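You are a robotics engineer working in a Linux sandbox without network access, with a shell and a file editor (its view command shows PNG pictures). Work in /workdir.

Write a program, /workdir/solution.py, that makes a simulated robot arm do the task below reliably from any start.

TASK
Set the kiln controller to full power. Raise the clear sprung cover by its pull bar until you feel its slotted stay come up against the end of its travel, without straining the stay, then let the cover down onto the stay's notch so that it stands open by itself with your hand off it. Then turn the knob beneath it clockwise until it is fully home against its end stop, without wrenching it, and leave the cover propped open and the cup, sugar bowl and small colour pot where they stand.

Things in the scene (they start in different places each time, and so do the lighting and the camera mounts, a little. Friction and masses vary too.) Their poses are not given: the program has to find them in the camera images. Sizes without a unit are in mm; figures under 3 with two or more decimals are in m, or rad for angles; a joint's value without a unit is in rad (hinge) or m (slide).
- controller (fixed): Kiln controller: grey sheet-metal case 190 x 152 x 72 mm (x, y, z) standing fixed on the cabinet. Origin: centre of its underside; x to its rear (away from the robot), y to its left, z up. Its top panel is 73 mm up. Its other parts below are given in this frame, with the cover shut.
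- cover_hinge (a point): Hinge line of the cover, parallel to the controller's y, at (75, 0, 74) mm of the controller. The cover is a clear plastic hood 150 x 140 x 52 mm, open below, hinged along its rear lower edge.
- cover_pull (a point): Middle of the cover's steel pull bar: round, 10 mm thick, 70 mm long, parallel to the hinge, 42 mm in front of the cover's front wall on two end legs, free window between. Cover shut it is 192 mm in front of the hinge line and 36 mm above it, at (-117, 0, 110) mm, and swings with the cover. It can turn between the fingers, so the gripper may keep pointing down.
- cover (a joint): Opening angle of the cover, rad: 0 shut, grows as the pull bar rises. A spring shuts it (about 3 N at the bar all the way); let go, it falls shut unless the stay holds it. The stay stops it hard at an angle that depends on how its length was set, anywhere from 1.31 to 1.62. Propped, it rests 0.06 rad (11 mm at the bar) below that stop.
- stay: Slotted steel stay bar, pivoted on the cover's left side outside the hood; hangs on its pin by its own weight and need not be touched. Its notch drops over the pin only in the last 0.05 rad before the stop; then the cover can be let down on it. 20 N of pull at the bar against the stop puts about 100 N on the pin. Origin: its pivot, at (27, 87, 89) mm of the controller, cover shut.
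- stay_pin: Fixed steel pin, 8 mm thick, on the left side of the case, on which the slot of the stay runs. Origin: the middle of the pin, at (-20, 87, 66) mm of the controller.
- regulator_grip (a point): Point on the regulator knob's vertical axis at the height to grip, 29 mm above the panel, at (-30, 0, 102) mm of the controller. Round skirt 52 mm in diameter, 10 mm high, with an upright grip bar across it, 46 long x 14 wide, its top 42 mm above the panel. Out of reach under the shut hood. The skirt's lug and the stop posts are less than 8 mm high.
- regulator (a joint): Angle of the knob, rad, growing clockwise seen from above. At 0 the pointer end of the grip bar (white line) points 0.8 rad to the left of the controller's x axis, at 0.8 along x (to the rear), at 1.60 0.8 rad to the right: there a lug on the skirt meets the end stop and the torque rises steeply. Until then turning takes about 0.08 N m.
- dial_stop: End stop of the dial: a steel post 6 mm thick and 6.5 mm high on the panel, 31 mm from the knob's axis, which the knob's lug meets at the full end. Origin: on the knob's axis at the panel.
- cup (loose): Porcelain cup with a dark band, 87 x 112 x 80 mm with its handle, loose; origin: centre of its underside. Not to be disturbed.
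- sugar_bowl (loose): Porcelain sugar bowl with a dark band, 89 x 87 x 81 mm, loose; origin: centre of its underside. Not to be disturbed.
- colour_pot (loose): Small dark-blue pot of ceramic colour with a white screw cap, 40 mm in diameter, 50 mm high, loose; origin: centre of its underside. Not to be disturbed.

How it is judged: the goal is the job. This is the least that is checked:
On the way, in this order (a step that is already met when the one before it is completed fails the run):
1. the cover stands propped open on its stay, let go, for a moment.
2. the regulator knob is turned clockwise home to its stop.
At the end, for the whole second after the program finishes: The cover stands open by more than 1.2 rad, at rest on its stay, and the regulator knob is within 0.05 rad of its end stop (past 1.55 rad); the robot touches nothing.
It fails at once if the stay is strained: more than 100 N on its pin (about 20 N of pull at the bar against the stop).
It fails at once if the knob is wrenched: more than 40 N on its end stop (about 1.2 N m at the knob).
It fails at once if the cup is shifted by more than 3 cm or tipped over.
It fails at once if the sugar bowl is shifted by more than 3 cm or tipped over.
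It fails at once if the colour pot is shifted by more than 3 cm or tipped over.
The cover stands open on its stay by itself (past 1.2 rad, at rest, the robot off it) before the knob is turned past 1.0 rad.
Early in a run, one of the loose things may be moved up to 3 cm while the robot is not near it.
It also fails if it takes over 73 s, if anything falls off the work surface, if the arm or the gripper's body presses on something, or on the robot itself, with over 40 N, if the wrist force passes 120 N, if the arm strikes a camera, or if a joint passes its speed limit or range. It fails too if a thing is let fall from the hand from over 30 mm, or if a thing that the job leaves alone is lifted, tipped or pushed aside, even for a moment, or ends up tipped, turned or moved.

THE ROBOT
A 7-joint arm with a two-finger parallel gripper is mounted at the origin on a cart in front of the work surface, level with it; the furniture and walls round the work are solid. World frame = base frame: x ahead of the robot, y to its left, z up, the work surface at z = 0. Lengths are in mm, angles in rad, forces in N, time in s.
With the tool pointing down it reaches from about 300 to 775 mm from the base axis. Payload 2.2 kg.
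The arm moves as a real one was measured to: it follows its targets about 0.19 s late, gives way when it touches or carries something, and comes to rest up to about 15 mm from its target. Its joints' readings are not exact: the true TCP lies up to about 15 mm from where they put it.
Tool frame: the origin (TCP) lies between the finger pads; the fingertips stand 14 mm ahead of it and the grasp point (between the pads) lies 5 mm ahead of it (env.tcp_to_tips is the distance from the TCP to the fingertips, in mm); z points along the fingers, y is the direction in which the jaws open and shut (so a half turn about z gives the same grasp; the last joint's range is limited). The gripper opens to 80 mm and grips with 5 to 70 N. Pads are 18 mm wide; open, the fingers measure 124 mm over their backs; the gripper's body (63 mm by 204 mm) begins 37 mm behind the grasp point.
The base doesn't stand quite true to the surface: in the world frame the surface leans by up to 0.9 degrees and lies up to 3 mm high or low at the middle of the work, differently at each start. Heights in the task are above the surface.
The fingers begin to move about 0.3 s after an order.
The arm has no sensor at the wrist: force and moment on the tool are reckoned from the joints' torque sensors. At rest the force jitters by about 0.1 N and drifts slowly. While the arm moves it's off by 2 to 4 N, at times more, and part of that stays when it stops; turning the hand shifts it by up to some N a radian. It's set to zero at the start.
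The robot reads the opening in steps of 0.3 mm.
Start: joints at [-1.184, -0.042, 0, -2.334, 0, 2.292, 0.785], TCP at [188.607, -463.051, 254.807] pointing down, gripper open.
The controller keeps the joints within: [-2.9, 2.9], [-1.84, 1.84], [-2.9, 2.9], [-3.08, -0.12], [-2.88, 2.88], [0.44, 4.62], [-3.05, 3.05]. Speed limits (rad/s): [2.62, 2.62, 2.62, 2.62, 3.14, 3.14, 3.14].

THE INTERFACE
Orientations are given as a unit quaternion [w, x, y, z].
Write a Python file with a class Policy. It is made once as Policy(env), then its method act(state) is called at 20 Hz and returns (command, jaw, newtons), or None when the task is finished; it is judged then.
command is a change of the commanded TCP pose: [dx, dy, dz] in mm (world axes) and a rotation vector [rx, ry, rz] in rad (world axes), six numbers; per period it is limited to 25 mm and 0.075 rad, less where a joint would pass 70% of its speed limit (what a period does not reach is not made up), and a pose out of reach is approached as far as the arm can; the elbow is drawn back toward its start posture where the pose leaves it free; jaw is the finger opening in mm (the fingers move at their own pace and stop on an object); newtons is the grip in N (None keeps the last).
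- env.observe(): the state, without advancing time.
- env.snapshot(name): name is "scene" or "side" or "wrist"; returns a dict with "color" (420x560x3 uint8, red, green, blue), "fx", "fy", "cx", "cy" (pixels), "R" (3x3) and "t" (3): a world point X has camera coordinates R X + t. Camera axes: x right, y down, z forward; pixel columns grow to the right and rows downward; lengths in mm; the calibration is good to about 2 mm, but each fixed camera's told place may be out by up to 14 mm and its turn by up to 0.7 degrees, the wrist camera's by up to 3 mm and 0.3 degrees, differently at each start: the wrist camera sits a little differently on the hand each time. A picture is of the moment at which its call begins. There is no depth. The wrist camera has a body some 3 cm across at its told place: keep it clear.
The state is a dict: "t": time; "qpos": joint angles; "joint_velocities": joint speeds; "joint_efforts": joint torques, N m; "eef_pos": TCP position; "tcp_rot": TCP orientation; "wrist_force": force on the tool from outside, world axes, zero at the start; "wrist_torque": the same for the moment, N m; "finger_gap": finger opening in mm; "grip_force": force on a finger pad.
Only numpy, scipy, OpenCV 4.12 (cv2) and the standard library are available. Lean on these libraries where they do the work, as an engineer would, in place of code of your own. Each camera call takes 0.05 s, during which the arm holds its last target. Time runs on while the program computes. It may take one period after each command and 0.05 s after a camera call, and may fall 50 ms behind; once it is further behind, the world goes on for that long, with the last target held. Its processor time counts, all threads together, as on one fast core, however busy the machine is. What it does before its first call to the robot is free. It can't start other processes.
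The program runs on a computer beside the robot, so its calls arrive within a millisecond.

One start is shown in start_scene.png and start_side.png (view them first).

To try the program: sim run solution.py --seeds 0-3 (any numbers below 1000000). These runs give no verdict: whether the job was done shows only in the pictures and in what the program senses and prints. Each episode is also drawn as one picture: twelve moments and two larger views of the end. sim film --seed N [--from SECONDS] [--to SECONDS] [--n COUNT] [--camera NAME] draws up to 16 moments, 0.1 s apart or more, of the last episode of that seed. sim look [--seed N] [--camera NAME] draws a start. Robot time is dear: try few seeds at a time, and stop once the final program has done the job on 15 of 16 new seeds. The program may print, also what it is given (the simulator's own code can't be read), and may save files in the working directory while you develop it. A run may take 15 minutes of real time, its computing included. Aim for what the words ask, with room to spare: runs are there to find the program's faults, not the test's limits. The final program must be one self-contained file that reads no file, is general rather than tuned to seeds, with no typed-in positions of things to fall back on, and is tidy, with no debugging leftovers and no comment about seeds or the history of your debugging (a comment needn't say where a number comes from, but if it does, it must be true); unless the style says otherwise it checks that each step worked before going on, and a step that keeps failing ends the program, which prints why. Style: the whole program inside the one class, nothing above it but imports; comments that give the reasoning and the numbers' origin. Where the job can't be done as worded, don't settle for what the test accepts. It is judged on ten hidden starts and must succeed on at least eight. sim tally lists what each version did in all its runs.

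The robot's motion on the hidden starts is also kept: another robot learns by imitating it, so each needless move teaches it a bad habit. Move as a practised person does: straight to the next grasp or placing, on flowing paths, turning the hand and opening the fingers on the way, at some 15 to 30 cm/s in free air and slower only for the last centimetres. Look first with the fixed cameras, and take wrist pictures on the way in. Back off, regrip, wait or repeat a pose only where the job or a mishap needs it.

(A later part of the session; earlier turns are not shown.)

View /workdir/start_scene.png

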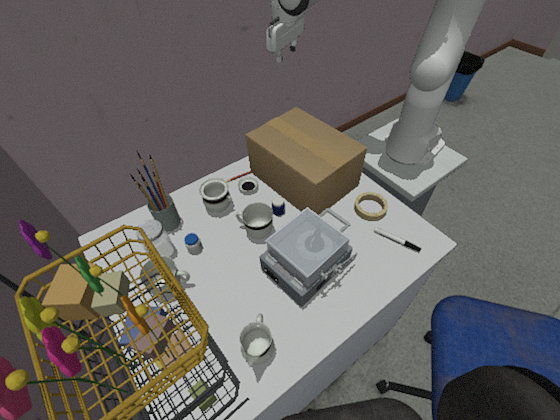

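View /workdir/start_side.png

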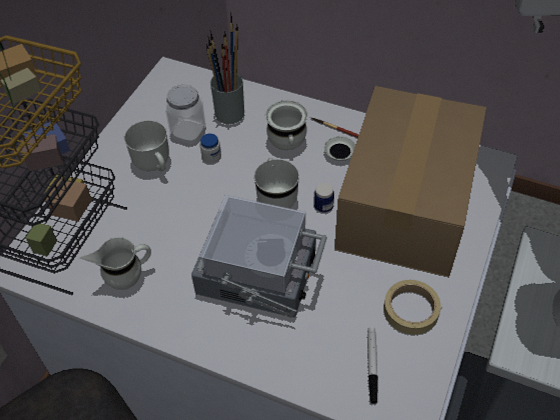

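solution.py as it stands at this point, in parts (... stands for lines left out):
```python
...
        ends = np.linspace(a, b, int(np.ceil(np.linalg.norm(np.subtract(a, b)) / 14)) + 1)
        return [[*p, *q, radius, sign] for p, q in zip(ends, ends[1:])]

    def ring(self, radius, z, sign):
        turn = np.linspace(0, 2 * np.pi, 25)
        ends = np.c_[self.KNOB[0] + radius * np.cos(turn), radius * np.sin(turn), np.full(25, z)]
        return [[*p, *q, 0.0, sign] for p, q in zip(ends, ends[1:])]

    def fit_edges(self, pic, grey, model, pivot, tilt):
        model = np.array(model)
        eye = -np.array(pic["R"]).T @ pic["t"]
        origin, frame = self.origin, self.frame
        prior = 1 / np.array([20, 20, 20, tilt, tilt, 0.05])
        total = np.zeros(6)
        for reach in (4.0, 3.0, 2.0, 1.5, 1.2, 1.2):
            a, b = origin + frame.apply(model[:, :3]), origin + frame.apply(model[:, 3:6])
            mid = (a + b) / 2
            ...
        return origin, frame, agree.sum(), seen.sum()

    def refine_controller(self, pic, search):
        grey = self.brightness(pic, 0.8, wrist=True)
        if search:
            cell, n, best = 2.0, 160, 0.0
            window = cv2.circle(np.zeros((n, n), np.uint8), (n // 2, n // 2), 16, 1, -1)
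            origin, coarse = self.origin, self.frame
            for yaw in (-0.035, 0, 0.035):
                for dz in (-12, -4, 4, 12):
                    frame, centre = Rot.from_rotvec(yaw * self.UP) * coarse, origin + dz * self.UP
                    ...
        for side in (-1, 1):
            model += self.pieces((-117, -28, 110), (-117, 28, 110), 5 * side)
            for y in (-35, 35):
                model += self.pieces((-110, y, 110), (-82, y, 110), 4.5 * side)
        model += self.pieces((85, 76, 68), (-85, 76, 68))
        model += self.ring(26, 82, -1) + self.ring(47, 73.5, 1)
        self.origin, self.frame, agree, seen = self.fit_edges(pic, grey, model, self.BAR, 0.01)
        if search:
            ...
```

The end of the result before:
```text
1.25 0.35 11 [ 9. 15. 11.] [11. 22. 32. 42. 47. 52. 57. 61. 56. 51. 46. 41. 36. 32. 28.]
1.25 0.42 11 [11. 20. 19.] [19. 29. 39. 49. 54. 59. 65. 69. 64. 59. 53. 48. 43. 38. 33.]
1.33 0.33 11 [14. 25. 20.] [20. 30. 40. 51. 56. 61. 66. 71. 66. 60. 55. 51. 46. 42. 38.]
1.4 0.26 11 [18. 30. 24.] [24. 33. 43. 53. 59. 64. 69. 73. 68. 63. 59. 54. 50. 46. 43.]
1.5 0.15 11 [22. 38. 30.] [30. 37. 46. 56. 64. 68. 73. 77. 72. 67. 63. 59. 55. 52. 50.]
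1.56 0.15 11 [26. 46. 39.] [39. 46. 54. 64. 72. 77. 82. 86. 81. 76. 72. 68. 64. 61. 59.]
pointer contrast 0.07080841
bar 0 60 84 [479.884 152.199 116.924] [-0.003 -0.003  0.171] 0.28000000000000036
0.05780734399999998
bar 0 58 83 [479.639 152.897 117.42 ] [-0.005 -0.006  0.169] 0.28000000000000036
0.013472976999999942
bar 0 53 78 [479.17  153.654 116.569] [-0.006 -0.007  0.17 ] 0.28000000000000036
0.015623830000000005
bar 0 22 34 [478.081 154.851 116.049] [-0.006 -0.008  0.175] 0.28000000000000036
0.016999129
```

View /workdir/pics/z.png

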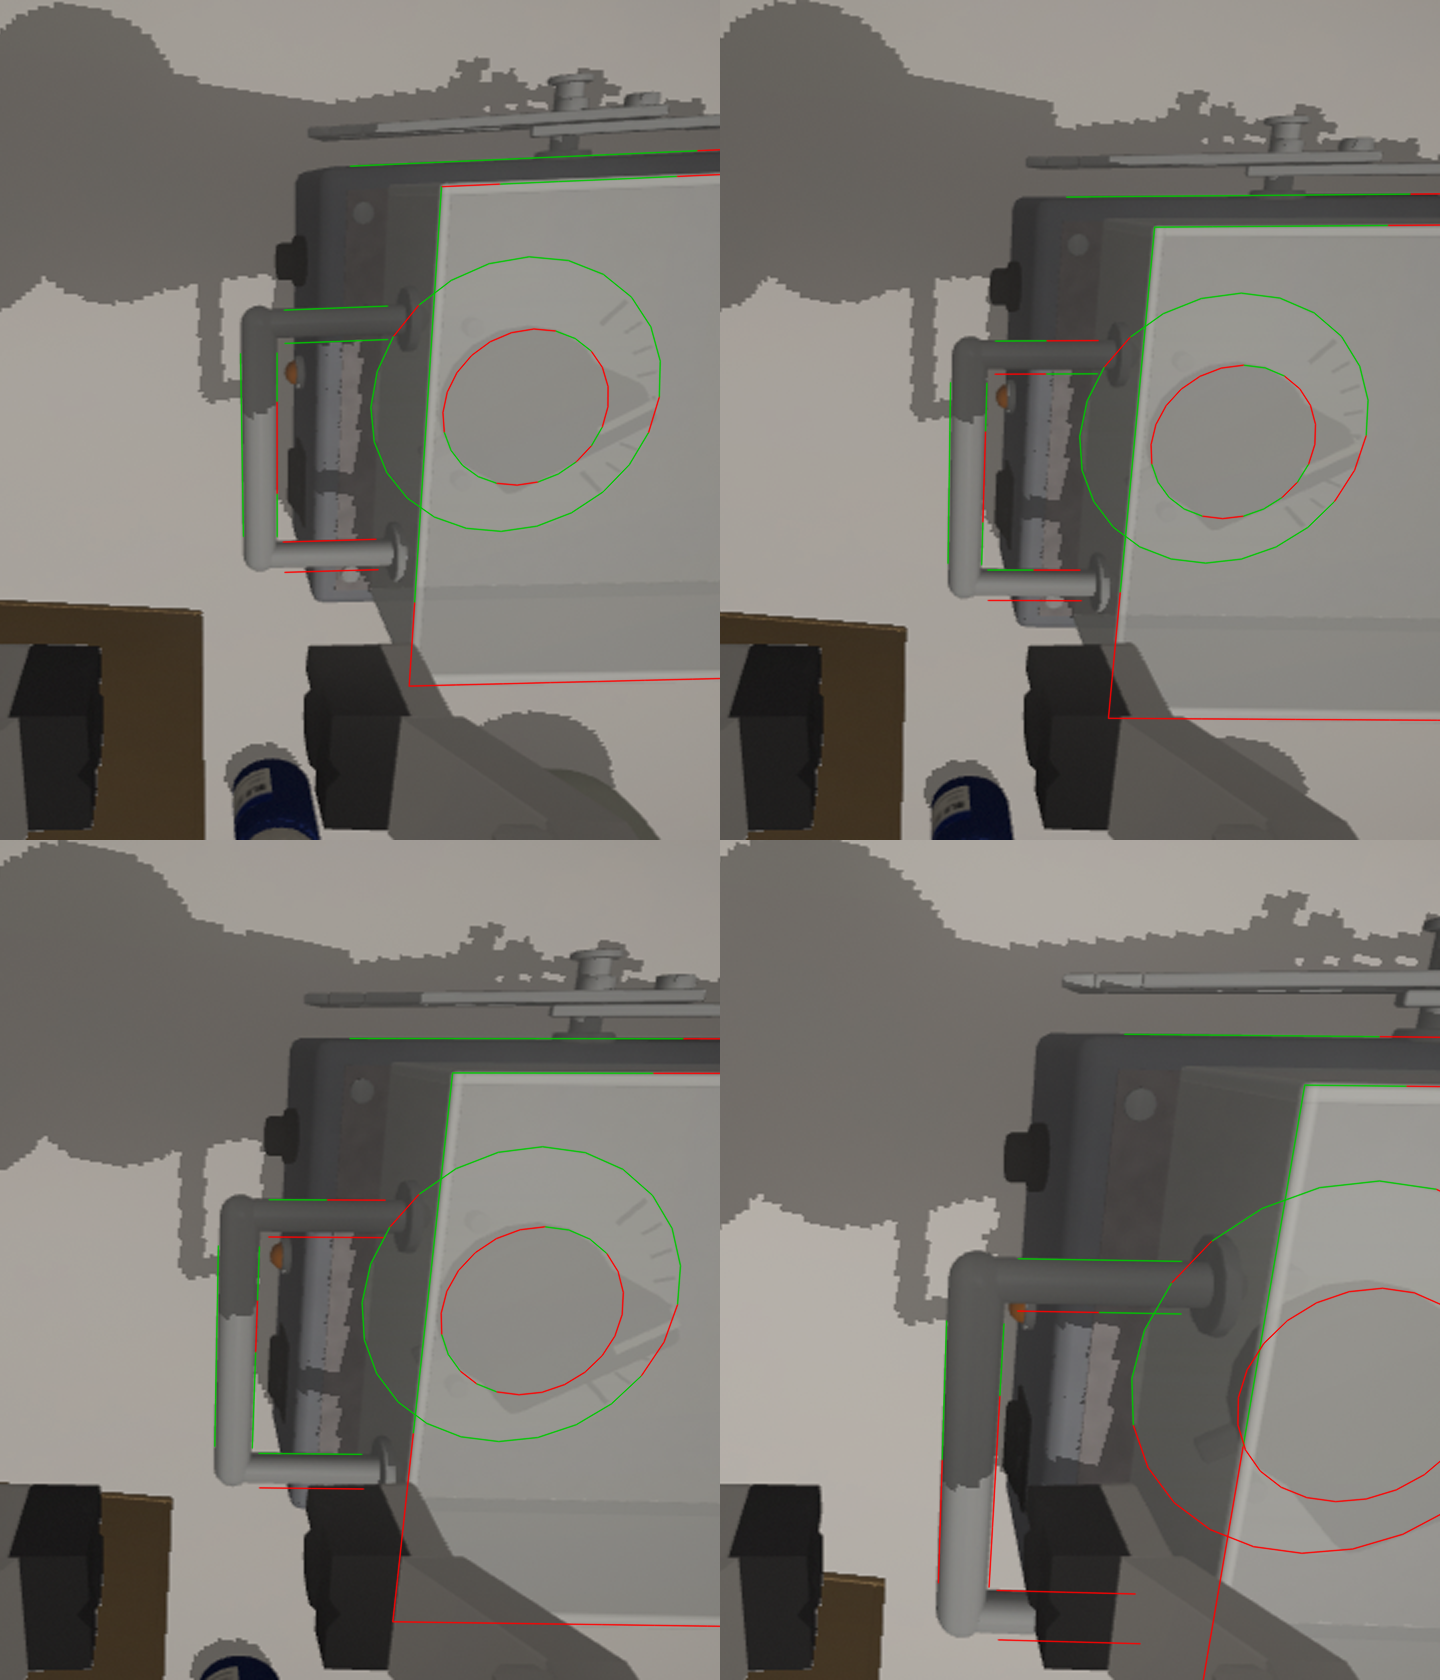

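```bash
cd /workdir; python3 - <<'E'
s=open('solution.py').read()
s=s.replace('''    def ring(self, radius, z, sign):
        turn = np.linspace(0, 2 * np.pi, 25)
        ends = np.c_[self.KNOB[0] + radius * np.cos(turn), radius * np.sin(turn), np.full(25, z)]
        return [[*p, *q, 0.0, sign] for p, q in zip(ends, ends[1:])]
''','''    def dial_edges(self, pic):
        eye = self.frame.inv().apply(-np.array(pic["R"]).T @ pic["t"] - self.origin)
        turn = np.linspace(0, 2 * np.pi, 25)
        circle = np.c_[np.cos(turn), np.sin(turn)]
        model = []
        for p, q in zip(circle, circle[1:]):
            facing = (eye[:2] - self.KNOB[:2]) @ (p + q) / 2 > 26
            for radius, z, sign in ((26, 74 if facing else 83, -1), (47, 73.5, 1)):
                model.append([*(self.KNOB[:2] + radius * p), z, *(self.KNOB[:2] + radius * q), z, 0, sign])
        return model
''')
s=s.replace("self.ring(26, 82, -1) + self.ring(47, 73.5, 1)","self.dial_edges(pic)").replace("4.5 * side","4 * side")
s=s.replace("(4.0, 3.0, 2.0, 1.5, 1.2, 1.2)","reaches").replace("model, pivot, tilt):","model, pivot, tilt, reaches=(4.0, 3.0, 2.0, 1.5, 1.2, 1.2)):")
s=s.replace('''        pass
''','''        grey = self.brightness(pic, 0.8, wrist=True)
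        origin, frame, agree, seen = self.fit_edges(pic, grey, self.dial_edges(pic), self.KNOB, 0.001, (9, 6, 4, 2, 1.5, 1.2))
        if agree > 15:
            self.origin = origin + frame.apply(self.KNOB) - self.frame.apply(self.KNOB)
        print("knob", self.t, agree, seen, self.world(self.KNOB), self.read_pointer(pic, grey))
''')
open('solution.py','w').write(s)
E
cat > dbg.py <<'E'
import sys,pickle,os,time
sys.path.insert(0,'/workdir')
import numpy as np, solution
np.set_printoptions(precision=3,suppress=True,linewidth=200)
class Env:
    def __init__(s,e,P): s.e=e;s.P=P;s.tcp_to_tips=e.tcp_to_tips
    def observe(s): return s.e.observe()
    def snapshot(s,n):
        c=s.e.snapshot(n);P=s.P
        P.pics.append(dict(c,name=n,time=P.t,origin=getattr(P,'origin',None),frame=getattr(P,'frame',None),knob=getattr(P,'knob',None),phase=P.phase));return c
class Policy(solution.Policy):
    def __init__(s,env):
        s.pics=[];s.log=[];s.note=None;s.phase='';super().__init__(Env(env,s))
    def act(s,st):
        c=super().act(st);g=s.steps;names=[];loc={}
        while g is not None and g.gi_frame is not None:
            names.append(g.gi_code.co_name);loc.update({k:v for k,v in g.gi_frame.f_locals.items() if isinstance(v,float)});g=g.gi_yieldfrom
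        s.phase='/'.join(names[1:])
        s.log.append(dict(st,ref=s.ref_pos,refrot=s.ref_rot,sent=s.sent_pos,trim=s.trim,note=s.note,phase=s.phase,loc=loc,origin=getattr(s,'origin',None),frame=getattr(s,'frame',None)))
        if c is None:
            f='/workdir/data/r_%d_%d.pkl'%(time.time(),os.getpid());print(f);pickle.dump((s.log,s.pics),open(f,'wb'))
        return c
E
cat > lg.py <<'E'
import pickle,glob,sys,numpy as np
from scipy.spatial.transform import Rotation as Rot
np.set_printoptions(precision=2,suppress=True,linewidth=220,floatmode='fixed')
f=sys.argv[1] if sys.argv[1]!='-' else sorted(glob.glob('data/r_*'))[-1]
log,pics=pickle.load(open(f,'rb'));t0,t1,k=float(sys.argv[2]),float(sys.argv[3]),int(sys.argv[4])
F=lambda v,p=1:' '.join('%6.*f'%(p,x) for x in v)
for l in [l for l in log if t0<=l['t']<=t1][::k]:
    Fi=l['frame'].inv();p=Fi.apply(l['eef_pos']-l['origin']);R=Rot.from_quat(l['tcp_rot'],scalar_first=True)
    x,y,_=(Fi*R).apply([0,1,0]);ka=.8-np.arctan2(x,-y);ph=np.arctan2(p[2]-74,75-p[0]);f=Fi.apply(l['wrist_force'])
    if 'knob' in l['phase'] or 'withd' in l['phase']: ex='a %.3f T %s j7 %.2f'%(ka,F(l['wrist_torque'],2),l['joint_efforts'][6])
    else: ex='th %.3f r %.1f Ft %.1f Fr %.1f'%(ph-.1853,np.hypot(p[2]-74,75-p[0]),f@[np.sin(ph),0,np.cos(ph)],f@[-np.cos(ph),0,np.sin(ph)])
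    print('%5.2f %-14s'%(l['t'],l['phase'][:14]),F(p),'|',F(Fi.apply(l['sent']-l['eef_pos'])),'|',F(f),'|',ex,'ang %.3f'%l['loc'].get('angle',0),'g %.1f'%l['finger_gap'])
E
sim run dbg.py --seeds 1; python3 lg.py - 3 40 2
```

```text
seed 1: ran (24.25 s, 0.15 s of it while the program computed)
  peaks (forces smoothed over 0.04 s; joint_speed as a share of its limit): {'wrist_N': 12.76, 'joint_speed': 0.41}
  printed:
    coarse 0.7174047231674194 [588.272 181.576   0.   ] [0.   0.   0.18]
    pointer contrast 0.0698123
    bar 3.2 56 85 [480.122 152.473 116.624] [-0.006 -0.006  0.165] 0.3000000000000004
    bar 3.35 52 80 [479.339 153.281 117.364] [-0.008 -0.008  0.168] 0.3000000000000004
    bar 3.7 46 70 [478.705 154.279 116.141] [-0.008 -0.009  0.169] 0.3000000000000004
    bar gap 9.180000000000001 [ 1.503 -0.124 -1.675]
    pointer contrast 0.8250017
    knob 14.45 38 48 [564.972 172.155 107.333] 0.3100000000000004
    pointer contrast 0.8726597
    knob 14.7 37 48 [564.486 173.31  107.451] 0.3100000000000004
    pointer contrast 0.8411069
    knob 15.15 34 48 [563.777 173.707 107.462] 0.3000000000000004
    knob gap 13.940000000000001 [ 2.435 -0.26  -1.211]
    pointer contrast 0.9062915
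    knob 22.9 36 48 [568.126 178.123 107.985] 1.6400000000000017
    /workdir/data/r_1799214034_1282.pkl
seed 1 drawn, picture: /workdir/pics/film_10_1.png
1 run
 3.00 take_bar/trave -148.2  -32.1  276.3 |   31.6   32.7  -35.6 |   -2.4    7.8    0.7 | th 0.551 r 301.2 Ft -1.1 Fr 2.2 ang 0.000 g 27.9
 3.10 take_bar/trave -137.0  -15.0  267.6 |   22.8   18.5  -44.6 |   -2.5    8.8    1.6 | th 0.555 r 287.1 Ft -0.5 Fr 3.0 ang 0.000 g 27.9
 3.20 take_bar/trave -133.1    3.9  245.7 |   15.8    6.3  -43.8 |   -1.5    8.5    2.3 | th 0.505 r 269.8 Ft 0.8 Fr 2.6 ang 0.000 g 27.9
 3.35 take_bar/trave -126.5    8.6  216.3 |   12.7   -3.0  -26.9 |   -2.6    8.5   -0.4 | th 0.430 r 246.7 Ft -1.8 Fr 1.9 ang 0.000 g 27.9
 3.50 take_bar/trave -123.2    6.7  196.9 |   10.8   -2.9  -18.1 |   -1.5    8.7   -1.8 | th 0.370 r 233.2 Ft -2.3 Fr 0.3 ang 0.000 g 27.9
 3.60 take_bar/trave -120.9    3.7  189.3 |    9.2   -0.8  -20.5 |   -2.1    7.5    0.4 | th 0.347 r 227.3 Ft -0.7 Fr 2.0 ang 0.000 g 27.9
 3.70 take_bar/trave -117.9    0.1  183.6 |    6.8    1.8  -23.1 |   -2.6    8.3   -0.5 | th 0.332 r 221.9 Ft -1.7 Fr 2.0 ang 0.000 g 27.9
 3.85 take_bar/trave -115.4   -1.1  171.6 |    4.1    3.3  -20.2 |   -2.1    7.7    1.1 | th 0.288 r 214.0 Ft -0.0 Fr 2.4 ang 0.000 g 27.9
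 3.95 take_bar/trave -114.6   -0.7  164.1 |    2.9    3.1  -20.6 |   -2.8    8.2    0.9 | th 0.258 r 209.9 Ft -0.4 Fr 3.0 ang 0.000 g 27.9
 4.05 take_bar/trave -113.8   -0.1  156.4 |    1.6    2.5  -19.7 |   -2.3    8.2    0.9 | th 0.226 r 206.0 Ft -0.1 Fr 2.5 ang 0.000 g 27.9
 4.15 take_bar/trave -113.6    0.4  148.4 |    0.8    1.9  -17.6 |   -2.6    8.7    1.3 | th 0.190 r 202.8 Ft 0.2 Fr 2.9 ang 0.000 g 27.9
 4.25 take_bar/trave -113.9    0.7  140.7 |    0.5    1.5  -15.0 |   -3.0    8.4    1.1 | th 0.154 r 200.4 Ft -0.0 Fr 3.2 ang 0.000 g 27.9
 4.35 take_bar/trave -114.4    0.7  134.0 |    0.4    1.3  -12.5 |   -3.6    9.3   -0.4 | th 0.122 r 198.7 Ft -1.4 Fr 3.3 ang 0.000 g 27.9
 4.45 take_bar/trave -114.8    0.6  128.4 |    0.4    1.3  -10.4 |   -2.4    7.0    0.3 | th 0.094 r 197.5 Ft -0.4 Fr 2.4 ang 0.000 g 27.9
 4.55 take_bar/trave -115.3    0.4  123.8 |    0.3    1.4   -8.8 |   -1.8    9.3    0.5 | th 0.071 r 196.7 Ft 0.1 Fr 1.9 ang 0.000 g 27.9
 4.65 take_bar/trave -115.7    0.3  120.2 |    0.4    1.5   -7.6 |   -2.7    7.8    1.1 | th 0.052 r 196.2 Ft 0.4 Fr 2.9 ang 0.000 g 27.9
 4.75 take_bar/trave -116.1    0.1  117.1 |    0.5    1.5   -6.8 |   -1.9    8.6    1.4 | th 0.037 r 195.9 Ft 0.9 Fr 2.1 ang 0.000 g 27.9
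 4.85 take_bar       -116.4    0.1  114.6 |    0.6    1.6   -5.0 |   -1.7    7.3    2.3 | th 0.024 r 195.7 Ft 1.9 Fr 2.2 ang 0.000 g 27.9
 4.95 take_bar       -116.7    0.0  112.5 |    0.8    1.6   -2.6 |   -2.2    7.2    0.4 | th 0.013 r 195.5 Ft -0.1 Fr 2.2 ang 0.000 g 27.9
 5.05 take_bar/wait_ -116.9   -0.1  111.0 |    1.0    1.7   -1.2 |   -2.3    8.4    1.3 | th 0.005 r 195.4 Ft 0.8 Fr 2.5 ang 0.000 g 27.9
 5.15 take_bar/wait_ -116.9   -0.2  110.6 |    1.0    1.8   -0.7 |   -1.8    8.8    1.9 | th 0.003 r 195.3 Ft 1.5 Fr 2.1 ang 0.000 g 27.9
 5.25 take_bar/wait_ -116.8   -0.2  110.5 |    0.9    1.9   -0.7 |   -1.8    9.3    1.9 | th 0.003 r 195.3 Ft 1.6 Fr 2.2 ang 0.000 g 27.9
 5.35 take_bar/wait_ -116.8   -0.3  110.5 |    0.9    1.9   -0.7 |   -2.0    9.0    1.9 | th 0.003 r 195.2 Ft 1.5 Fr 2.3 ang 0.000 g 25.8
 5.45 take_bar/wait_ -116.7   -0.4  110.4 |    0.9    2.0   -0.6 |   -2.4    8.5    2.2 | th 0.003 r 195.2 Ft 1.7 Fr 2.8 ang 0.000 g 17.0
 5.55 take_bar/wait_ -115.5   -0.4  110.7 |   -0.4    2.1   -0.8 |   -0.7   10.4   -0.9 | th 0.005 r 194.0 Ft -1.0 Fr 0.5 ang 0.000 g 9.2
 5.65 take_bar/wait_ -115.5   -0.4  110.3 |   -0.3    2.0   -0.5 |   -2.2    9.0    0.7 | th 0.003 r 194.0 Ft 0.3 Fr 2.3 ang 0.000 g 9.2
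 5.75 prop_cover     -115.6   -0.4  110.3 |    0.3    2.0    2.5 |   -2.0    8.8    1.4 | th 0.003 r 194.0 Ft 1.0 Fr 2.3 ang 0.015 g 9.2
 5.85 prop_cover     -115.6   -0.3  110.2 |    1.8    2.0    9.4 |   -2.2    8.4    1.5 | th 0.003 r 194.0 Ft 1.1 Fr 2.4 ang 0.051 g 9.2
 5.95 prop_cover     -115.5   -0.3  110.3 |    4.6    2.0   19.9 |   -3.7    8.8    1.2 | th 0.003 r 193.9 Ft 0.4 Fr 3.9 ang 0.108 g 9.2
 6.05 prop_cover     -115.2   -0.3  111.0 |    9.2    2.0   33.4 |   -5.3    7.9   -1.7 | th 0.007 r 193.8 Ft -2.7 Fr 4.9 ang 0.184 g 9.2
 6.15 prop_cover     -114.6   -0.4  113.7 |   15.0    2.0   45.3 |   -5.6    9.0   -3.9 | th 0.021 r 193.7 Ft -5.0 Fr 4.6 ang 0.266 g 9.2
 6.25 prop_cover     -112.6   -0.5  121.6 |   20.6    2.2   51.5 |   -6.9    8.8   -4.0 | th 0.063 r 193.6 Ft -5.6 Fr 5.7 ang 0.348 g 9.2
 6.35 prop_cover     -108.8   -0.9  134.6 |   25.4    2.5   52.0 |   -8.7    7.5   -3.6 | th 0.133 r 193.5 Ft -6.2 Fr 7.1 ang 0.430 g 9.2
 6.45 prop_cover     -102.8   -1.2  150.7 |   29.2    2.9   48.6 |   -6.8    7.7   -2.7 | th 0.222 r 193.6 Ft -5.1 Fr 5.1 ang 0.512 g 9.2
 6.55 prop_cover      -95.0   -1.6  167.2 |   32.1    3.2   43.9 |   -6.4    9.0   -2.1 | th 0.316 r 193.9 Ft -5.0 Fr 4.6 ang 0.594 g 9.2
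 6.65 prop_cover      -86.0   -1.9  182.5 |   34.8    3.6   39.5 |   -7.5    8.6   -0.9 | th 0.408 r 194.2 Ft -5.0 Fr 5.8 ang 0.676 g 9.2
 6.75 prop_cover      -76.3   -2.3  196.2 |   37.7    3.9   35.7 |   -7.0    7.5   -2.9 | th 0.494 r 194.5 Ft -6.7 Fr 3.6 ang 0.758 g 9.2
 6.85 prop_cover      -65.3   -2.5  209.6 |   40.0    4.2   31.2 |   -4.8    8.7   -3.7 | th 0.583 r 195.1 Ft -6.0 Fr 0.8 ang 0.840 g 9.2
 6.95 prop_cover      -53.6   -2.8  221.3 |   42.3    4.4   27.2 |   -6.3    8.6   -1.9 | th 0.668 r 195.6 Ft -6.0 Fr 2.8 ang 0.921 g 9.2
 7.05 prop_cover      -41.8   -3.0  231.4 |   45.1    4.7   23.7 |   -5.5    7.1   -2.6 | th 0.747 r 196.1 Ft -6.0 Fr 1.2 ang 1.003 g 9.2
 7.15 prop_cover      -29.4   -3.2  240.5 |   46.1    4.9   19.4 |   -6.2    8.2   -2.3 | th 0.826 r 196.6 Ft -6.5 Fr 1.3 ang 1.076 g 9.2
 7.25 prop_cover      -16.1   -3.4  248.8 |   43.3    5.1   14.2 |   -7.5    8.2   -2.5 | th 0.905 r 197.1 Ft -7.8 Fr 1.2 ang 1.132 g 9.2
 7.35 prop_cover       -2.9   -3.5  255.6 |   38.2    5.2    9.3 |   -7.8    6.5    1.1 | th 0.981 r 197.6 Ft -6.8 Fr 4.1 ang 1.175 g 9.2
 7.45 prop_cover        9.0   -3.6  260.7 |   32.6    5.3    5.4 |   -8.5    8.4    2.9 | th 1.046 r 198.0 Ft -7.0 Fr 5.6 ang 1.208 g 9.2
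 7.55 prop_cover       18.9   -3.7  264.3 |   27.5    5.4    2.6 |   -7.6    6.9    2.2 | th 1.099 r 198.4 Ft -6.6 Fr 4.2 ang 1.233 g 9.2
 7.65 prop_cover       26.8   -3.7  266.7 |   23.4    5.4    0.7 |   -7.7    6.2    4.2 | th 1.141 r 198.7 Ft -6.5 Fr 5.9 ang 1.252 g 9.2
 7.75 prop_cover       33.0   -3.8  268.4 |   20.0    5.4   -0.6 |   -6.9    6.4    5.1 | th 1.173 r 198.9 Ft -5.7 Fr 6.4 ang 1.267 g 9.2
 7.85 prop_cover       37.9   -3.8  269.6 |   17.4    5.4   -1.5 |   -7.3    7.6    3.5 | th 1.198 r 199.1 Ft -6.5 Fr 4.8 ang 1.279 g 9.2
 7.95 prop_cover       41.6   -3.8  270.3 |   15.9    5.4   -2.1 |   -6.3    5.8    4.6 | th 1.217 r 199.2 Ft -5.5 Fr 5.6 ang 1.290 g 9.2
 8.05 prop_cover       44.7   -3.8  270.8 |   15.0    5.4   -2.3 |   -8.0    7.2    4.2 | th 1.233 r 199.2 Ft -7.3 Fr 5.4 ang 1.301 g 9.2
 8.15 prop_cover       47.2   -3.8  271.1 |   14.7    5.4   -2.5 |   -6.6    8.1    4.5 | th 1.245 r 199.1 Ft -5.9 Fr 5.4 ang 1.312 g 9.2
 8.25 prop_cover       49.4   -3.8  271.4 |   14.6    5.4   -2.6 |   -8.4    8.3    4.7 | th 1.257 r 199.0 Ft -7.7 Fr 5.7 ang 1.324 g 9.2
 8.35 prop_cover       51.8   -3.8  271.7 |   14.5    5.4   -2.8 |   -8.0    6.3    3.7 | th 1.269 r 199.0 Ft -7.5 Fr 4.6 ang 1.335 g 9.2
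 8.45 prop_cover       54.0   -3.7  271.9 |   14.4    5.4   -2.8 |   -7.1    7.5    2.9 | th 1.280 r 199.0 Ft -6.7 Fr 3.6 ang 1.346 g 9.2
 8.55 prop_cover       56.3   -3.7  272.1 |   14.4    5.4   -3.0 |   -7.6    7.2    4.5 | th 1.291 r 199.0 Ft -7.1 Fr 5.2 ang 1.357 g 9.2
 8.65 prop_cover       58.6   -3.7  272.3 |   14.2    5.4   -3.1 |   -7.3    6.9    3.9 | th 1.303 r 198.9 Ft -6.9 Fr 4.5 ang 1.369 g 9.2
 8.75 prop_cover       60.8   -3.7  272.4 |   14.2    5.4   -3.2 |   -6.9    7.8    4.3 | th 1.314 r 198.9 Ft -6.6 Fr 4.8 ang 1.380 g 9.2
 8.85 prop_cover       63.2   -3.7  272.5 |   14.0    5.4   -3.4 |   -7.2    7.4    4.8 | th 1.326 r 198.9 Ft -6.9 Fr 5.2 ang 1.391 g 9.2
 8.95 prop_cover       65.5   -3.7  272.6 |   13.9    5.4   -3.4 |   -7.2    7.6    3.1 | th 1.338 r 198.8 Ft -7.0 Fr 3.4 ang 1.403 g 9.2
 9.05 prop_cover       67.8   -3.7  272.7 |   13.9    5.4   -3.6 |   -5.5    7.2    1.4 | th 1.349 r 198.8 Ft -5.4 Fr 1.6 ang 1.414 g 9.2
 9.15 prop_cover       70.2   -3.7  272.7 |   13.7    5.4   -3.7 |   -6.5    5.9    4.9 | th 1.361 r 198.8 Ft -6.3 Fr 5.1 ang 1.425 g 9.2
 9.25 prop_cover       72.5   -3.7  272.7 |   13.6    5.3   -3.7 |   -6.4    7.6    4.0 | th 1.373 r 198.7 Ft -6.4 Fr 4.0 ang 1.436 g 9.2
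 9.35 prop_cover       74.8   -3.7  272.7 |   13.5    5.3   -3.9 |   -6.9    8.0    4.5 | th 1.384 r 198.7 Ft -6.9 Fr 4.5 ang 1.448 g 9.2
 9.45 prop_cover       77.0   -3.7  272.6 |   13.5    5.3   -4.0 |   -6.1    6.4    4.0 | th 1.396 r 198.6 Ft -6.2 Fr 3.9 ang 1.459 g 9.2
 9.55 prop_cover       79.1   -3.7  272.5 |   13.5    5.3   -4.1 |   -6.2    7.9    4.8 | th 1.406 r 198.6 Ft -6.3 Fr 4.7 ang 1.470 g 9.2
 9.65 prop_cover       81.5   -3.7  272.5 |   13.3    5.3   -4.2 |   -6.0    7.2    5.0 | th 1.418 r 198.6 Ft -6.2 Fr 4.8 ang 1.481 g 9.2
 9.75 prop_cover       83.7   -3.6  272.3 |   13.3    5.3   -4.2 |   -7.3    8.0    5.5 | th 1.429 r 198.5 Ft -7.6 Fr 5.2 ang 1.493 g 9.2
 9.85 prop_cover       85.1   -3.6  272.2 |   14.1    5.3   -4.4 |   -9.6    6.9    4.3 | th 1.437 r 198.5 Ft -9.8 Fr 3.9 ang 1.504 g 9.2
 9.95 prop_cover       85.8   -3.7  272.2 |   15.5    5.3   -4.7 |  -10.5    6.6    3.7 | th 1.440 r 198.5 Ft -10.7 Fr 3.1 ang 1.515 g 9.2
10.05 prop_cover       86.5   -3.7  272.1 |   17.1    5.3   -4.9 |  -10.3    6.6    4.8 | th 1.443 r 198.5 Ft -10.6 Fr 4.2 ang 1.526 g 9.2
10.15 prop_cover       87.1   -3.7  272.1 |   18.6    5.3   -5.2 |  -10.9    6.5    5.8 | th 1.447 r 198.5 Ft -11.2 Fr 5.1 ang 1.538 g 9.2
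10.25 prop_cover       87.8   -3.7  272.0 |   20.1    5.3   -5.5 |  -12.4    6.4    4.7 | th 1.450 r 198.5 Ft -12.7 Fr 3.9 ang 1.549 g 9.2
10.35 prop_cover       88.4   -3.7  272.0 |   -1.7    5.3   -3.1 |  -13.7    6.2    5.8 | th 1.453 r 198.4 Ft -14.0 Fr 4.9 ang 1.439 g 9.2
10.45 prop_cover       89.0   -3.7  271.9 |   -4.8    5.3   -2.9 |  -13.2    6.7    8.1 | th 1.456 r 198.4 Ft -13.7 Fr 7.2 ang 1.427 g 9.2
10.55 prop_cover       87.9   -3.7  271.9 |   -6.2    5.3   -2.9 |  -11.0    6.7    5.7 | th 1.451 r 198.4 Ft -11.3 Fr 5.0 ang 1.414 g 9.2
10.65 prop_cover       86.4   -3.7  272.0 |   -7.3    5.4   -2.9 |   -7.8    6.6    4.8 | th 1.443 r 198.4 Ft -8.1 Fr 4.3 ang 1.401 g 9.2
10.75 prop_cover       85.5   -3.7  272.1 |   -8.8    5.4   -2.9 |   -6.3    5.7    4.9 | th 1.439 r 198.3 Ft -6.6 Fr 4.5 ang 1.388 g 9.2
10.85 prop_cover       84.9   -3.7  272.1 |  -10.7    5.4   -2.9 |   -4.7    6.8    5.2 | th 1.435 r 198.3 Ft -5.0 Fr 4.9 ang 1.375 g 9.2
10.95 prop_cover       84.1   -3.7  272.1 |  -12.4    5.4   -3.0 |   -4.5    6.6    4.3 | th 1.431 r 198.4 Ft -4.7 Fr 4.0 ang 1.363 g 9.2
11.05 prop_cover       83.1   -3.7  272.2 |  -13.9    5.3   -3.1 |   -3.0    7.1    4.6 | th 1.426 r 198.4 Ft -3.2 Fr 4.5 ang 1.350 g 9.2
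11.15 prop_cover       81.6   -3.7  272.2 |  -15.0    5.3   -3.3 |   -3.4    5.8    4.2 | th 1.419 r 198.3 Ft -3.5 Fr 4.1 ang 1.337 g 9.2
11.25 prop_cover       79.7   -3.7  272.3 |  -15.6    5.3   -3.5 |   -4.2    5.8    4.0 | th 1.409 r 198.3 Ft -4.3 Fr 3.9 ang 1.324 g 9.2
11.35 prop_cover       77.6   -3.7  272.3 |  -16.0    5.4   -3.7 |   -2.9    6.6    4.3 | th 1.399 r 198.3 Ft -2.9 Fr 4.3 ang 1.311 g 9.2
11.45 prop_cover       75.5   -3.7  272.3 |  -16.3    5.4   -3.9 |   -3.1    5.9    5.1 | th 1.388 r 198.3 Ft -3.1 Fr 5.1 ang 1.299 g 9.2
11.55 prop_cover       73.4   -3.7  272.3 |  -16.6    5.4   -4.1 |   -2.8    6.9    4.9 | th 1.377 r 198.3 Ft -2.7 Fr 5.0 ang 1.286 g 9.2
11.65 prop_cover       71.9   -3.7  272.3 |  -17.7    5.4   -4.3 |   -1.4    6.1    4.1 | th 1.370 r 198.3 Ft -1.3 Fr 4.2 ang 1.273 g 9.2
11.75 prop_cover       71.1   -3.7  272.3 |  -19.4    5.3   -4.6 |   -0.2    7.1    3.3 | th 1.366 r 198.3 Ft -0.1 Fr 3.3 ang 1.260 g 9.2
11.85 prop_cover       70.5   -3.7  272.2 |  -21.2    5.3   -4.9 |    0.1    5.5    4.6 | th 1.363 r 198.3 Ft 0.3 Fr 4.6 ang 1.247 g 9.2
11.95 prop_cover/wai   69.8   -3.7  272.2 |    0.1    5.3   -3.2 |    2.2    6.0    4.2 | th 1.359 r 198.3 Ft 2.3 Fr 4.1 ang 1.354 g 9.2
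12.05 prop_cover/wai   70.0   -3.7  272.4 |   -0.1    5.3   -3.3 |    0.3    6.5    2.8 | th 1.360 r 198.4 Ft 0.4 Fr 2.8 ang 1.354 g 9.2
12.15 prop_cover/wai   71.4   -3.7  272.4 |   -1.5    5.3   -3.3 |   -1.9    6.7    3.5 | th 1.367 r 198.4 Ft -1.8 Fr 3.5 ang 1.354 g 9.2
12.25 prop_cover/wai   71.6   -3.5  272.1 |   -1.7    5.2   -3.0 |   -2.0    7.5    1.0 | th 1.368 r 198.1 Ft -1.9 Fr 1.0 ang 1.354 g 11.6
12.35 prop_cover/wai   71.2   -2.6  269.5 |   -1.4    4.3   -0.5 |   -2.6    7.1    0.4 | th 1.366 r 195.6 Ft -2.6 Fr 0.4 ang 1.354 g 20.1
12.45 prop_cover/wai   70.9   -1.9  266.8 |   -1.0    3.6    2.2 |   -2.8    8.3    1.3 | th 1.364 r 192.9 Ft -2.8 Fr 1.4 ang 1.354 g 29.9
12.55 prop_cover/wai   70.8   -1.6  265.4 |   -0.9    3.3    3.6 |   -2.2    8.2    1.7 | th 1.363 r 191.5 Ft -2.2 Fr 1.7 ang 1.354 g 36.7
12.65 prop_cover/wai   70.7   -1.6  265.2 |   -0.9    3.3    3.8 |   -2.6    9.1    2.3 | th 1.363 r 191.3 Ft -2.6 Fr 2.4 ang 1.354 g 37.7
12.75 take_knob/trav   70.8   -1.6  265.3 |   -1.2    3.5    5.9 |   -2.9    9.1    2.3 | a -0.764 T   0.43   0.13   0.44 j7 0.31 ang 0.000 g 38.1
12.85 take_knob/trav   70.8   -1.6  265.3 |   -2.3    3.8   13.7 |   -2.7    9.2    2.1 | a -0.764 T   0.40   0.14   0.43 j7 0.23 ang 0.000 g 38.1
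12.95 take_knob/trav   71.2   -1.2  266.1 |   -6.8    3.4   24.3 |   -2.6    8.2    0.4 | a -0.762 T   0.26   0.13   0.40 j7 0.06 ang 0.000 g 38.1
13.05 take_knob/trav   71.8   -0.6  269.5 |  -18.6    2.7   33.5 |   -2.4    8.8   -0.5 | a -0.761 T   0.21   0.14   0.39 j7 -0.04 ang 0.000 g 38.1
13.15 take_knob/trav   71.5   -0.3  276.2 |  -36.5    2.1   36.1 |   -2.0    7.8   -0.3 | a -0.761 T   0.22   0.07   0.39 j7 0.03 ang 0.000 g 38.1
13.25 take_knob/trav   67.9   -0.4  286.7 |  -52.9    1.9   30.7 |    0.8    9.5    0.2 | a -0.762 T   0.28  -0.01   0.24 j7 -0.16 ang 0.000 g 38.1
13.35 take_knob/trav   59.3   -0.4  298.7 |  -64.8    1.5   21.2 |   -0.6    8.0    0.9 | a -0.762 T   0.24   0.02   0.31 j7 0.09 ang 0.000 g 38.1
13.45 take_knob/trav   44.0   -0.1  308.2 |  -70.1    0.9   12.3 |   -1.0    8.4    2.3 | a -0.761 T   0.36  -0.01   0.34 j7 0.80 ang 0.000 g 38.1
13.55 take_knob/trav   23.5    0.1  314.5 |  -70.0    0.2    5.1 |   -0.4    9.2   -0.3 | a -0.735 T   0.13   0.09   0.28 j7 0.72 ang 0.000 g 38.1
13.65 take_knob/trav    3.0    0.3  317.7 |  -69.5   -0.8   -1.6 |   -0.3    8.6    0.1 | a -0.677 T   0.14   0.07   0.31 j7 0.66 ang 0.000 g 38.1
13.75 take_knob/trav  -17.4    0.3  317.7 |  -68.1   -2.1   -8.4 |    0.1    8.7    0.2 | a -0.592 T   0.09   0.09   0.34 j7 0.65 ang 0.000 g 38.1
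13.85 take_knob/trav  -37.6   -0.4  314.7 |  -64.1   -3.5  -17.1 |   -0.1    9.4    0.7 | a -0.486 T   0.12   0.10   0.44 j7 0.79 ang 0.000 g 38.1
13.95 take_knob/trav  -57.3   -1.5  308.6 |  -55.0   -5.0  -27.7 |   -0.9    8.7    1.7 | a -0.366 T   0.09   0.11   0.51 j7 0.82 ang 0.000 g 38.1
14.05 take_knob/trav  -75.7   -3.0  298.5 |  -40.5   -6.4  -37.0 |   -0.1    7.5    3.1 | a -0.240 T   0.09   0.10   0.47 j7 0.61 ang 0.000 g 38.1
14.15 take_knob/trav  -91.2   -4.9  283.8 |  -25.3   -7.2  -42.2 |   -0.1    7.2    1.8 | a -0.114 T  -0.05   0.21   0.49 j7 0.60 ang 0.000 g 38.1
14.25 take_knob/trav -102.2   -7.3  265.3 |  -11.7   -6.8  -43.5 |   -1.3    6.4    3.0 | a 0.004 T  -0.04   0.18   0.52 j7 0.63 ang 0.000 g 38.1
14.35 take_knob/trav -109.1  -10.5  245.9 |    1.2   -4.6  -41.4 |    0.4    7.5    1.7 | a 0.108 T  -0.11   0.23   0.56 j7 0.70 ang 0.000 g 38.1
14.45 take_knob/trav -113.3  -17.3  229.3 |   13.3    0.2  -37.7 |   -0.6    7.5    1.1 | a 0.190 T  -0.17   0.29   0.60 j7 0.78 ang 0.000 g 38.1
14.60 take_knob/trav -110.7  -21.6  205.6 |   21.6    6.6  -25.4 |    1.1    6.8    0.6 | a 0.259 T  -0.19   0.29   0.55 j7 0.97 ang 0.000 g 38.1
14.70 take_knob/trav -106.6  -24.3  193.4 |   28.1   10.6  -22.5 |   -0.1    5.9    1.2 | a 0.279 T  -0.21   0.29   0.52 j7 0.64 ang 0.000 g 38.1
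14.85 take_knob/trav  -95.3  -23.5  179.9 |   26.0   12.3  -17.7 |    0.1    7.1    1.2 | a 0.295 T  -0.18   0.26   0.61 j7 0.73 ang 0.000 g 38.1
14.95 take_knob/trav  -87.1  -21.6  173.0 |   25.3   12.6  -19.0 |    0.4    5.8    1.3 | a 0.299 T  -0.18   0.25   0.50 j7 0.55 ang 0.000 g 38.1
15.05 take_knob/trav  -78.5  -18.8  166.4 |   22.7   11.4  -19.7 |   -0.6    7.1    1.6 | a 0.301 T  -0.17   0.24   0.63 j7 0.71 ang 0.000 g 38.1
15.15 take_knob/trav  -69.9  -16.1  158.9 |   19.4    9.8  -19.2 |   -0.6    6.1    1.3 | a 0.302 T  -0.17   0.24   0.55 j7 0.59 ang 0.000 g 38.1
15.30 take_knob/trav  -60.4  -11.9  147.0 |   13.8    6.7  -13.8 |    0.4    6.3    1.2 | a 0.302 T  -0.15   0.22   0.51 j7 0.54 ang 0.000 g 38.1
15.40 take_knob/trav  -56.2  -10.0  140.5 |   12.6    5.6  -12.6 |    0.2    7.1    1.2 | a 0.302 T  -0.17   0.26   0.61 j7 0.63 ang 0.000 g 38.1
15.50 take_knob/trav  -52.4   -8.4  134.8 |   11.1    4.4  -11.5 |    1.4    5.6    0.9 | a 0.303 T  -0.18   0.28   0.45 j7 0.45 ang 0.000 g 38.1
15.60 take_knob/trav  -49.2   -7.4  129.5 |    9.5    3.5  -10.2 |   -0.2    5.8    1.5 | a 0.304 T  -0.17   0.23   0.49 j7 0.37 ang 0.000 g 38.1
15.70 take_knob/trav  -46.5   -6.9  124.6 |    8.1    3.2   -8.7 |   -0.7    6.3    1.9 | a 0.305 T  -0.14   0.19   0.56 j7 0.38 ang 0.000 g 38.1
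15.80 take_knob/trav  -44.3   -6.7  120.2 |    6.8    3.1   -7.2 |    0.2    6.3    1.3 | a 0.307 T  -0.18   0.24   0.55 j7 0.31 ang 0.000 g 38.1
15.90 take_knob/trav  -42.6   -6.5  116.4 |    5.6    3.1   -5.9 |   -0.4    7.2   -0.0 | a 0.309 T  -0.22   0.36   0.63 j7 0.30 ang 0.000 g 38.1
16.00 take_knob/trav  -41.4   -6.3  113.2 |    4.7    3.0   -4.8 |   -0.2    5.6    2.3 | a 0.310 T  -0.15   0.17   0.49 j7 0.11 ang 0.000 g 38.1
16.10 take_knob/trav  -40.6   -6.0  110.5 |    3.9    2.8   -3.2 |    0.4    5.3    2.5 | a 0.311 T  -0.14   0.17   0.45 j7 0.16 ang 0.000 g 38.1
16.20 take_knob       -40.0   -5.7  108.2 |    2.9    2.3   -0.7 |   -0.2    6.3    2.2 | a 0.310 T  -0.15   0.19   0.55 j7 0.17 ang 0.000 g 38.1
16.30 take_knob/wait  -39.7   -5.4  106.6 |    2.5    2.0    1.1 |    0.4    7.2    1.6 | a 0.309 T  -0.17   0.22   0.61 j7 0.23 ang 0.000 g 38.1
16.40 take_knob/wait  -39.7   -5.4  106.0 |    2.4    2.0    1.7 |    0.1    5.8    1.5 | a 0.308 T  -0.18   0.23   0.50 j7 0.15 ang 0.000 g 38.1
16.50 take_knob/wait  -39.6   -5.3  106.1 |    2.3    1.9    1.6 |    0.1    6.1    1.5 | a 0.308 T  -0.18   0.24   0.52 j7 0.10 ang 0.000 g 38.1
16.60 take_knob/wait  -39.5   -5.2  106.2 |    2.3    1.8    1.5 |    0.1    6.5    2.0 | a 0.308 T  -0.17   0.21   0.56 j7 0.26 ang 0.000 g 38.1
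16.70 take_knob/wait  -39.5   -5.1  106.3 |    2.2    1.7    1.4 |   -0.5    6.4    2.2 | a 0.308 T  -0.16   0.19   0.56 j7 0.31 ang 0.000 g 32.0
16.80 take_knob/wait  -39.4   -5.1  106.4 |    2.1    1.7    1.3 |   -0.5    6.1    2.2 | a 0.307 T  -0.16   0.19   0.53 j7 0.31 ang 0.000 g 22.4
16.90 take_knob/wait  -38.6   -6.9  106.5 |    1.3    3.5    1.2 |   -5.3   14.1   10.3 | a 0.307 T   2.28   1.40   1.27 j7 0.23 ang 0.000 g 13.9
17.00 take_knob/wait  -38.6   -6.7  106.5 |    1.3    3.2    1.2 |   -3.7    6.4    2.8 | a 0.305 T  -0.19   0.89   0.61 j7 0.42 ang 0.000 g 13.9
17.10 turn_knob       -38.6   -6.6  106.6 |    1.2    3.5    1.1 |   -3.2    5.6    2.6 | a 0.303 T  -0.44   0.78   0.53 j7 0.38 ang 0.323 g 13.9
17.20 turn_knob       -38.6   -6.6  106.5 |    0.9    4.1    1.1 |   -3.1    6.3    2.9 | a 0.302 T  -0.43   0.75   0.61 j7 0.96 ang 0.375 g 13.9
17.30 turn_knob       -38.6   -6.6  106.5 |    0.5    4.9    1.1 |   -2.9    4.6    3.1 | a 0.313 T  -0.53   0.73   0.64 j7 1.04 ang 0.458 g 13.9
17.40 turn_knob       -38.7   -6.3  106.5 |    0.3    5.7    1.2 |   -6.9    6.2    8.3 | a 0.349 T  -0.24   1.33   0.92 j7 1.15 ang 0.548 g 13.9
17.50 turn_knob       -38.9   -5.4  106.6 |    0.3    6.0    1.1 |   -6.1    4.9    7.0 | a 0.414 T  -0.42   1.32   0.76 j7 0.85 ang 0.638 g 13.9
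17.60 turn_knob       -39.3   -4.2  106.8 |    0.5    5.9    0.9 |   -4.9    5.2    8.9 | a 0.494 T  -0.50   1.07   0.75 j7 1.05 ang 0.728 g 13.9
17.70 turn_knob       -39.5   -2.9  107.0 |    0.8    5.7    0.6 |   -1.6    6.0    2.4 | a 0.582 T  -0.43   0.60   0.68 j7 1.01 ang 0.818 g 13.9
17.80 turn_knob       -39.7   -1.7  107.2 |    1.0    5.6    0.5 |   -1.7    4.4    4.4 | a 0.671 T  -0.36   0.36   0.54 j7 0.77 ang 0.908 g 13.9
17.90 turn_knob       -39.8   -0.4  107.3 |    1.2    5.4    0.4 |   -1.6    3.4    3.5 | a 0.762 T  -0.35   0.61   0.44 j7 0.76 ang 0.998 g 13.9
18.00 turn_knob       -39.8    0.9  107.4 |    1.6    5.2    0.3 |   -1.0    3.4    3.4 | a 0.853 T  -0.35   0.72   0.44 j7 0.73 ang 1.088 g 13.9
18.10 turn_knob       -39.9    2.1  107.5 |    2.0    5.0    0.2 |    1.1    2.6    2.8 | a 0.943 T  -0.27   0.60   0.39 j7 0.76 ang 1.178 g 13.9
18.20 turn_knob       -39.9    3.3  107.5 |    2.4    4.8    0.2 |    2.3    2.1    3.0 | a 1.032 T  -0.19   0.27   0.34 j7 0.65 ang 1.265 g 13.9
18.30 turn_knob       -39.7    4.4  107.5 |    2.6    4.5    0.2 |    2.8    2.5    2.4 | a 1.121 T  -0.19   0.29   0.39 j7 0.64 ang 1.334 g 13.9
18.40 turn_knob       -39.3    5.4  107.6 |    2.6    4.1    0.1 |    1.8    2.4    2.4 | a 1.206 T  -0.28   0.39   0.34 j7 0.60 ang 1.387 g 13.9
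18.50 turn_knob       -38.9    6.1  107.6 |    2.5    3.7    0.1 |    0.7    2.8    3.0 | a 1.279 T  -0.32   0.44   0.32 j7 0.68 ang 1.427 g 13.9
18.60 turn_knob       -38.5    6.7  107.6 |    2.4    3.5    0.1 |    0.9    1.9    3.1 | a 1.339 T  -0.30   0.49   0.28 j7 0.66 ang 1.459 g 13.9
18.70 turn_knob       -38.2    7.2  107.6 |    2.2    3.2    0.1 |    0.6    2.7    3.3 | a 1.386 T  -0.27   0.54   0.30 j7 0.80 ang 1.482 g 13.9
18.80 turn_knob       -38.0    7.5  107.6 |    2.1    3.1    0.1 |    1.4    2.0    2.8 | a 1.422 T  -0.23   0.61   0.33 j7 0.84 ang 1.501 g 13.9
18.90 turn_knob       -37.8    7.7  107.6 |    2.1    3.0    0.1 |   -0.2    1.1    3.8 | a 1.450 T  -0.26   0.57   0.16 j7 0.58 ang 1.516 g 13.9
19.00 turn_knob       -37.7    7.9  107.6 |    2.0    3.0    0.1 |    0.4    1.4    3.3 | a 1.472 T  -0.23   0.53   0.21 j7 0.72 ang 1.531 g 13.9
19.10 turn_knob       -37.5    8.1  107.6 |    2.0    2.9    0.1 |    0.4    1.4    2.9 | a 1.490 T  -0.24   0.54   0.20 j7 0.74 ang 1.546 g 13.9
19.20 turn_knob       -37.4    8.3  107.6 |    2.1    2.9    0.1 |    0.4    1.4    3.7 | a 1.506 T  -0.31   0.46   0.21 j7 0.70 ang 1.561 g 13.9
19.30 turn_knob       -37.3    8.4  107.6 |    2.1    2.8    0.1 |    1.3    1.3    2.1 | a 1.521 T  -0.23   0.51   0.25 j7 0.68 ang 1.576 g 13.9
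19.40 turn_knob       -37.2    8.6  107.5 |    2.1    2.8    0.1 |    1.7    0.1    2.2 | a 1.536 T  -0.26   0.46   0.22 j7 0.60 ang 1.591 g 13.9
19.50 turn_knob       -37.1    8.7  107.5 |    2.1    2.8    0.2 |    0.4    0.1    3.4 | a 1.552 T  -0.34   0.39   0.11 j7 0.57 ang 1.606 g 13.9
19.60 turn_knob       -37.0    8.9  107.5 |    2.2    2.8    0.2 |    0.5    1.1    2.6 | a 1.567 T  -0.19   0.42   0.17 j7 0.60 ang 1.621 g 13.9
19.70 turn_knob       -36.9    9.0  107.5 |    2.2    2.8    0.2 |   -1.0    1.2    2.4 | a 1.582 T  -0.10   0.43   0.07 j7 0.51 ang 1.636 g 13.9
19.80 turn_knob       -36.7    9.1  107.5 |    2.2    2.8    0.2 |    0.7    1.2    1.3 | a 1.597 T   0.06   0.49   0.18 j7 0.59 ang 1.651 g 13.9
19.90 turn_knob       -36.7    9.1  107.5 |    2.3    2.9    0.2 |    0.7    1.2    1.1 | a 1.611 T   0.11   0.52   0.35 j7 0.65 ang 1.666 g 13.9
20.00 turn_knob       -36.6    9.2  107.5 |    2.3    3.0    0.2 |    0.5    1.8    1.2 | a 1.622 T   0.16   0.53   0.44 j7 0.74 ang 1.681 g 13.9
20.10 turn_knob       -36.5    9.1  107.5 |    2.4    3.1    0.2 |   -1.3    2.0    2.2 | a 1.635 T   0.08   0.66   0.38 j7 0.78 ang 1.696 g 14.3
20.20 turn_knob       -36.4    9.1  107.5 |    2.4    3.3    0.2 |   -1.7    1.4    4.9 | a 1.649 T  -0.23   0.54   0.30 j7 0.84 ang 1.711 g 14.3
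20.30 turn_knob       -36.2    9.0  107.4 |    2.4    3.5    0.2 |   -2.9    1.6    3.8 | a 1.664 T   0.01   0.88   0.30 j7 0.76 ang 1.726 g 14.6
20.40 turn_knob       -36.1    9.0  107.4 |    2.4    3.7    0.3 |   -3.2    2.1    5.4 | a 1.679 T  -0.14   0.96   0.34 j7 0.77 ang 1.741 g 14.6
20.50 turn_knob       -36.0    8.9  107.4 |    2.5    3.8    0.3 |   -4.2    0.6    7.2 | a 1.694 T  -0.29   1.02   0.23 j7 0.72 ang 1.756 g 15.0
20.60 turn_knob/wait  -35.9    8.8  107.3 |    1.8    3.5    0.3 |   -4.7   -0.1    8.6 | a 1.709 T  -0.43   1.00   0.18 j7 0.85 ang 1.756 g 15.3
20.70 turn_knob/wait  -35.8    8.8  107.3 |    1.7    3.5    0.4 |   -6.4   -0.4   10.0 | a 1.709 T  -0.65   1.11  -0.00 j7 0.40 ang 1.756 g 15.3
20.80 turn_knob/wait  -35.8    8.8  107.3 |    1.7    3.5    0.4 |   -6.2    0.2    8.8 | a 1.698 T  -0.42   1.16  -0.05 j7 0.46 ang 1.756 g 15.0
20.90 turn_knob/wait  -35.7    8.7  107.0 |    1.7    3.6    0.7 |    0.6    1.2    0.5 | a 1.694 T   0.29   0.32   0.08 j7 0.41 ang 1.756 g 17.3
21.00 turn_knob/wait  -35.5    8.7  105.8 |    1.4    3.6    1.9 |    1.7    2.4    1.4 | a 1.694 T   0.25   0.26   0.22 j7 0.54 ang 1.756 g 25.8
21.10 turn_knob/wait  -35.2    8.8  105.0 |    1.1    3.6    2.6 |    1.3    1.3    1.3 | a 1.694 T   0.26   0.25   0.16 j7 0.43 ang 1.756 g 35.0
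21.20 turn_knob/wait  -34.8    8.9  104.5 |    0.8    3.5    3.2 |    2.4    1.5    0.6 | a 1.694 T   0.31   0.29   0.24 j7 0.50 ang 1.756 g 37.7
21.30 turn_knob/wait  -34.5    9.0  104.0 |    0.5    3.3    3.7 |    1.6    2.9    1.4 | a 1.694 T   0.26   0.26   0.23 j7 0.55 ang 1.756 g 38.1
21.40 withdraw/trave  -34.3    9.1  103.5 |   -1.5    4.3    8.9 |    1.0    2.4    2.0 | a 1.694 T   0.22   0.23   0.15 j7 0.57 ang 0.000 g 38.1
21.50 withdraw/trave  -34.0    9.1  103.2 |   -5.1    6.4   18.4 |    0.6    3.1    2.1 | a 1.694 T   0.20   0.22   0.16 j7 0.48 ang 0.000 g 38.1
21.60 withdraw/trave  -33.4    9.6  104.1 |  -10.7    8.5   28.5 |    1.3    1.8    1.1 | a 1.694 T   0.20   0.28   0.18 j7 0.54 ang 0.000 g 38.1
21.70 withdraw/trave  -32.9   11.2  108.4 |  -16.9    8.9   33.5 |    0.1    2.8   -0.3 | a 1.693 T   0.35   0.32   0.11 j7 0.50 ang 0.000 g 38.1
21.80 withdraw/trave  -33.1   13.4  116.9 |  -23.2    8.6   33.4 |    1.2    2.8    0.4 | a 1.694 T   0.33   0.29   0.16 j7 0.46 ang 0.000 g 38.1
21.90 withdraw/trave  -35.2   15.6  127.7 |  -28.1    8.0   29.8 |    0.4    1.9    0.9 | a 1.696 T   0.30   0.25   0.08 j7 0.40 ang 0.000 g 38.1
22.00 withdraw/trave  -39.9   17.8  138.1 |  -30.5    7.1   25.3 |    2.5    2.5    1.1 | a 1.697 T   0.30   0.26   0.27 j7 0.51 ang 0.000 g 38.1
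22.10 withdraw/trave  -46.5   19.8  147.0 |  -30.7    6.1   21.2 |    1.2    3.5    1.2 | a 1.698 T   0.30   0.26   0.20 j7 0.58 ang 0.000 g 38.1
22.20 withdraw/trave  -53.9   21.3  153.9 |  -29.5    5.4   18.1 |    1.8    1.0    0.0 | a 1.699 T   0.38   0.32   0.17 j7 0.38 ang 0.000 g 38.1
22.30 withdraw/trave  -61.5   22.4  159.1 |  -27.4    4.9   15.8 |    1.9    3.1    1.4 | a 1.700 T   0.28   0.26   0.25 j7 0.54 ang 0.000 g 38.1
22.40 withdraw/trave  -68.7   23.4  163.0 |  -24.8    4.4   14.3 |    1.2    2.5    0.7 | a 1.701 T   0.31   0.29   0.18 j7 0.45 ang 0.000 g 38.1
22.50 withdraw/trave  -75.2   24.7  166.2 |  -21.8    3.5   13.1 |    1.5    2.7    1.8 | a 1.701 T   0.23   0.23   0.22 j7 0.50 ang 0.000 g 38.1
22.60 withdraw/trave  -80.9   26.2  168.7 |  -18.7    2.0   12.2 |    1.3    3.7    0.5 | a 1.701 T   0.33   0.30   0.23 j7 0.53 ang 0.000 g 38.1
22.70 withdraw/trave  -85.7   27.7  170.8 |  -15.9    0.1   11.5 |    2.8    2.7    0.2 | a 1.700 T   0.36   0.30   0.32 j7 0.61 ang 0.000 g 38.1
22.80 withdraw/trave  -89.2   28.4  172.5 |  -13.6   -1.2   10.9 |    2.0    3.2    1.1 | a 1.700 T   0.30   0.26   0.27 j7 0.53 ang 0.000 g 38.1
22.90                 -96.7   24.6  173.4 |  -10.7   -1.4    9.4 |    2.6    3.1    1.3 | th 0.340 r 198.4 Ft 2.4 Fr -1.6 ang 0.000 g 38.1
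```

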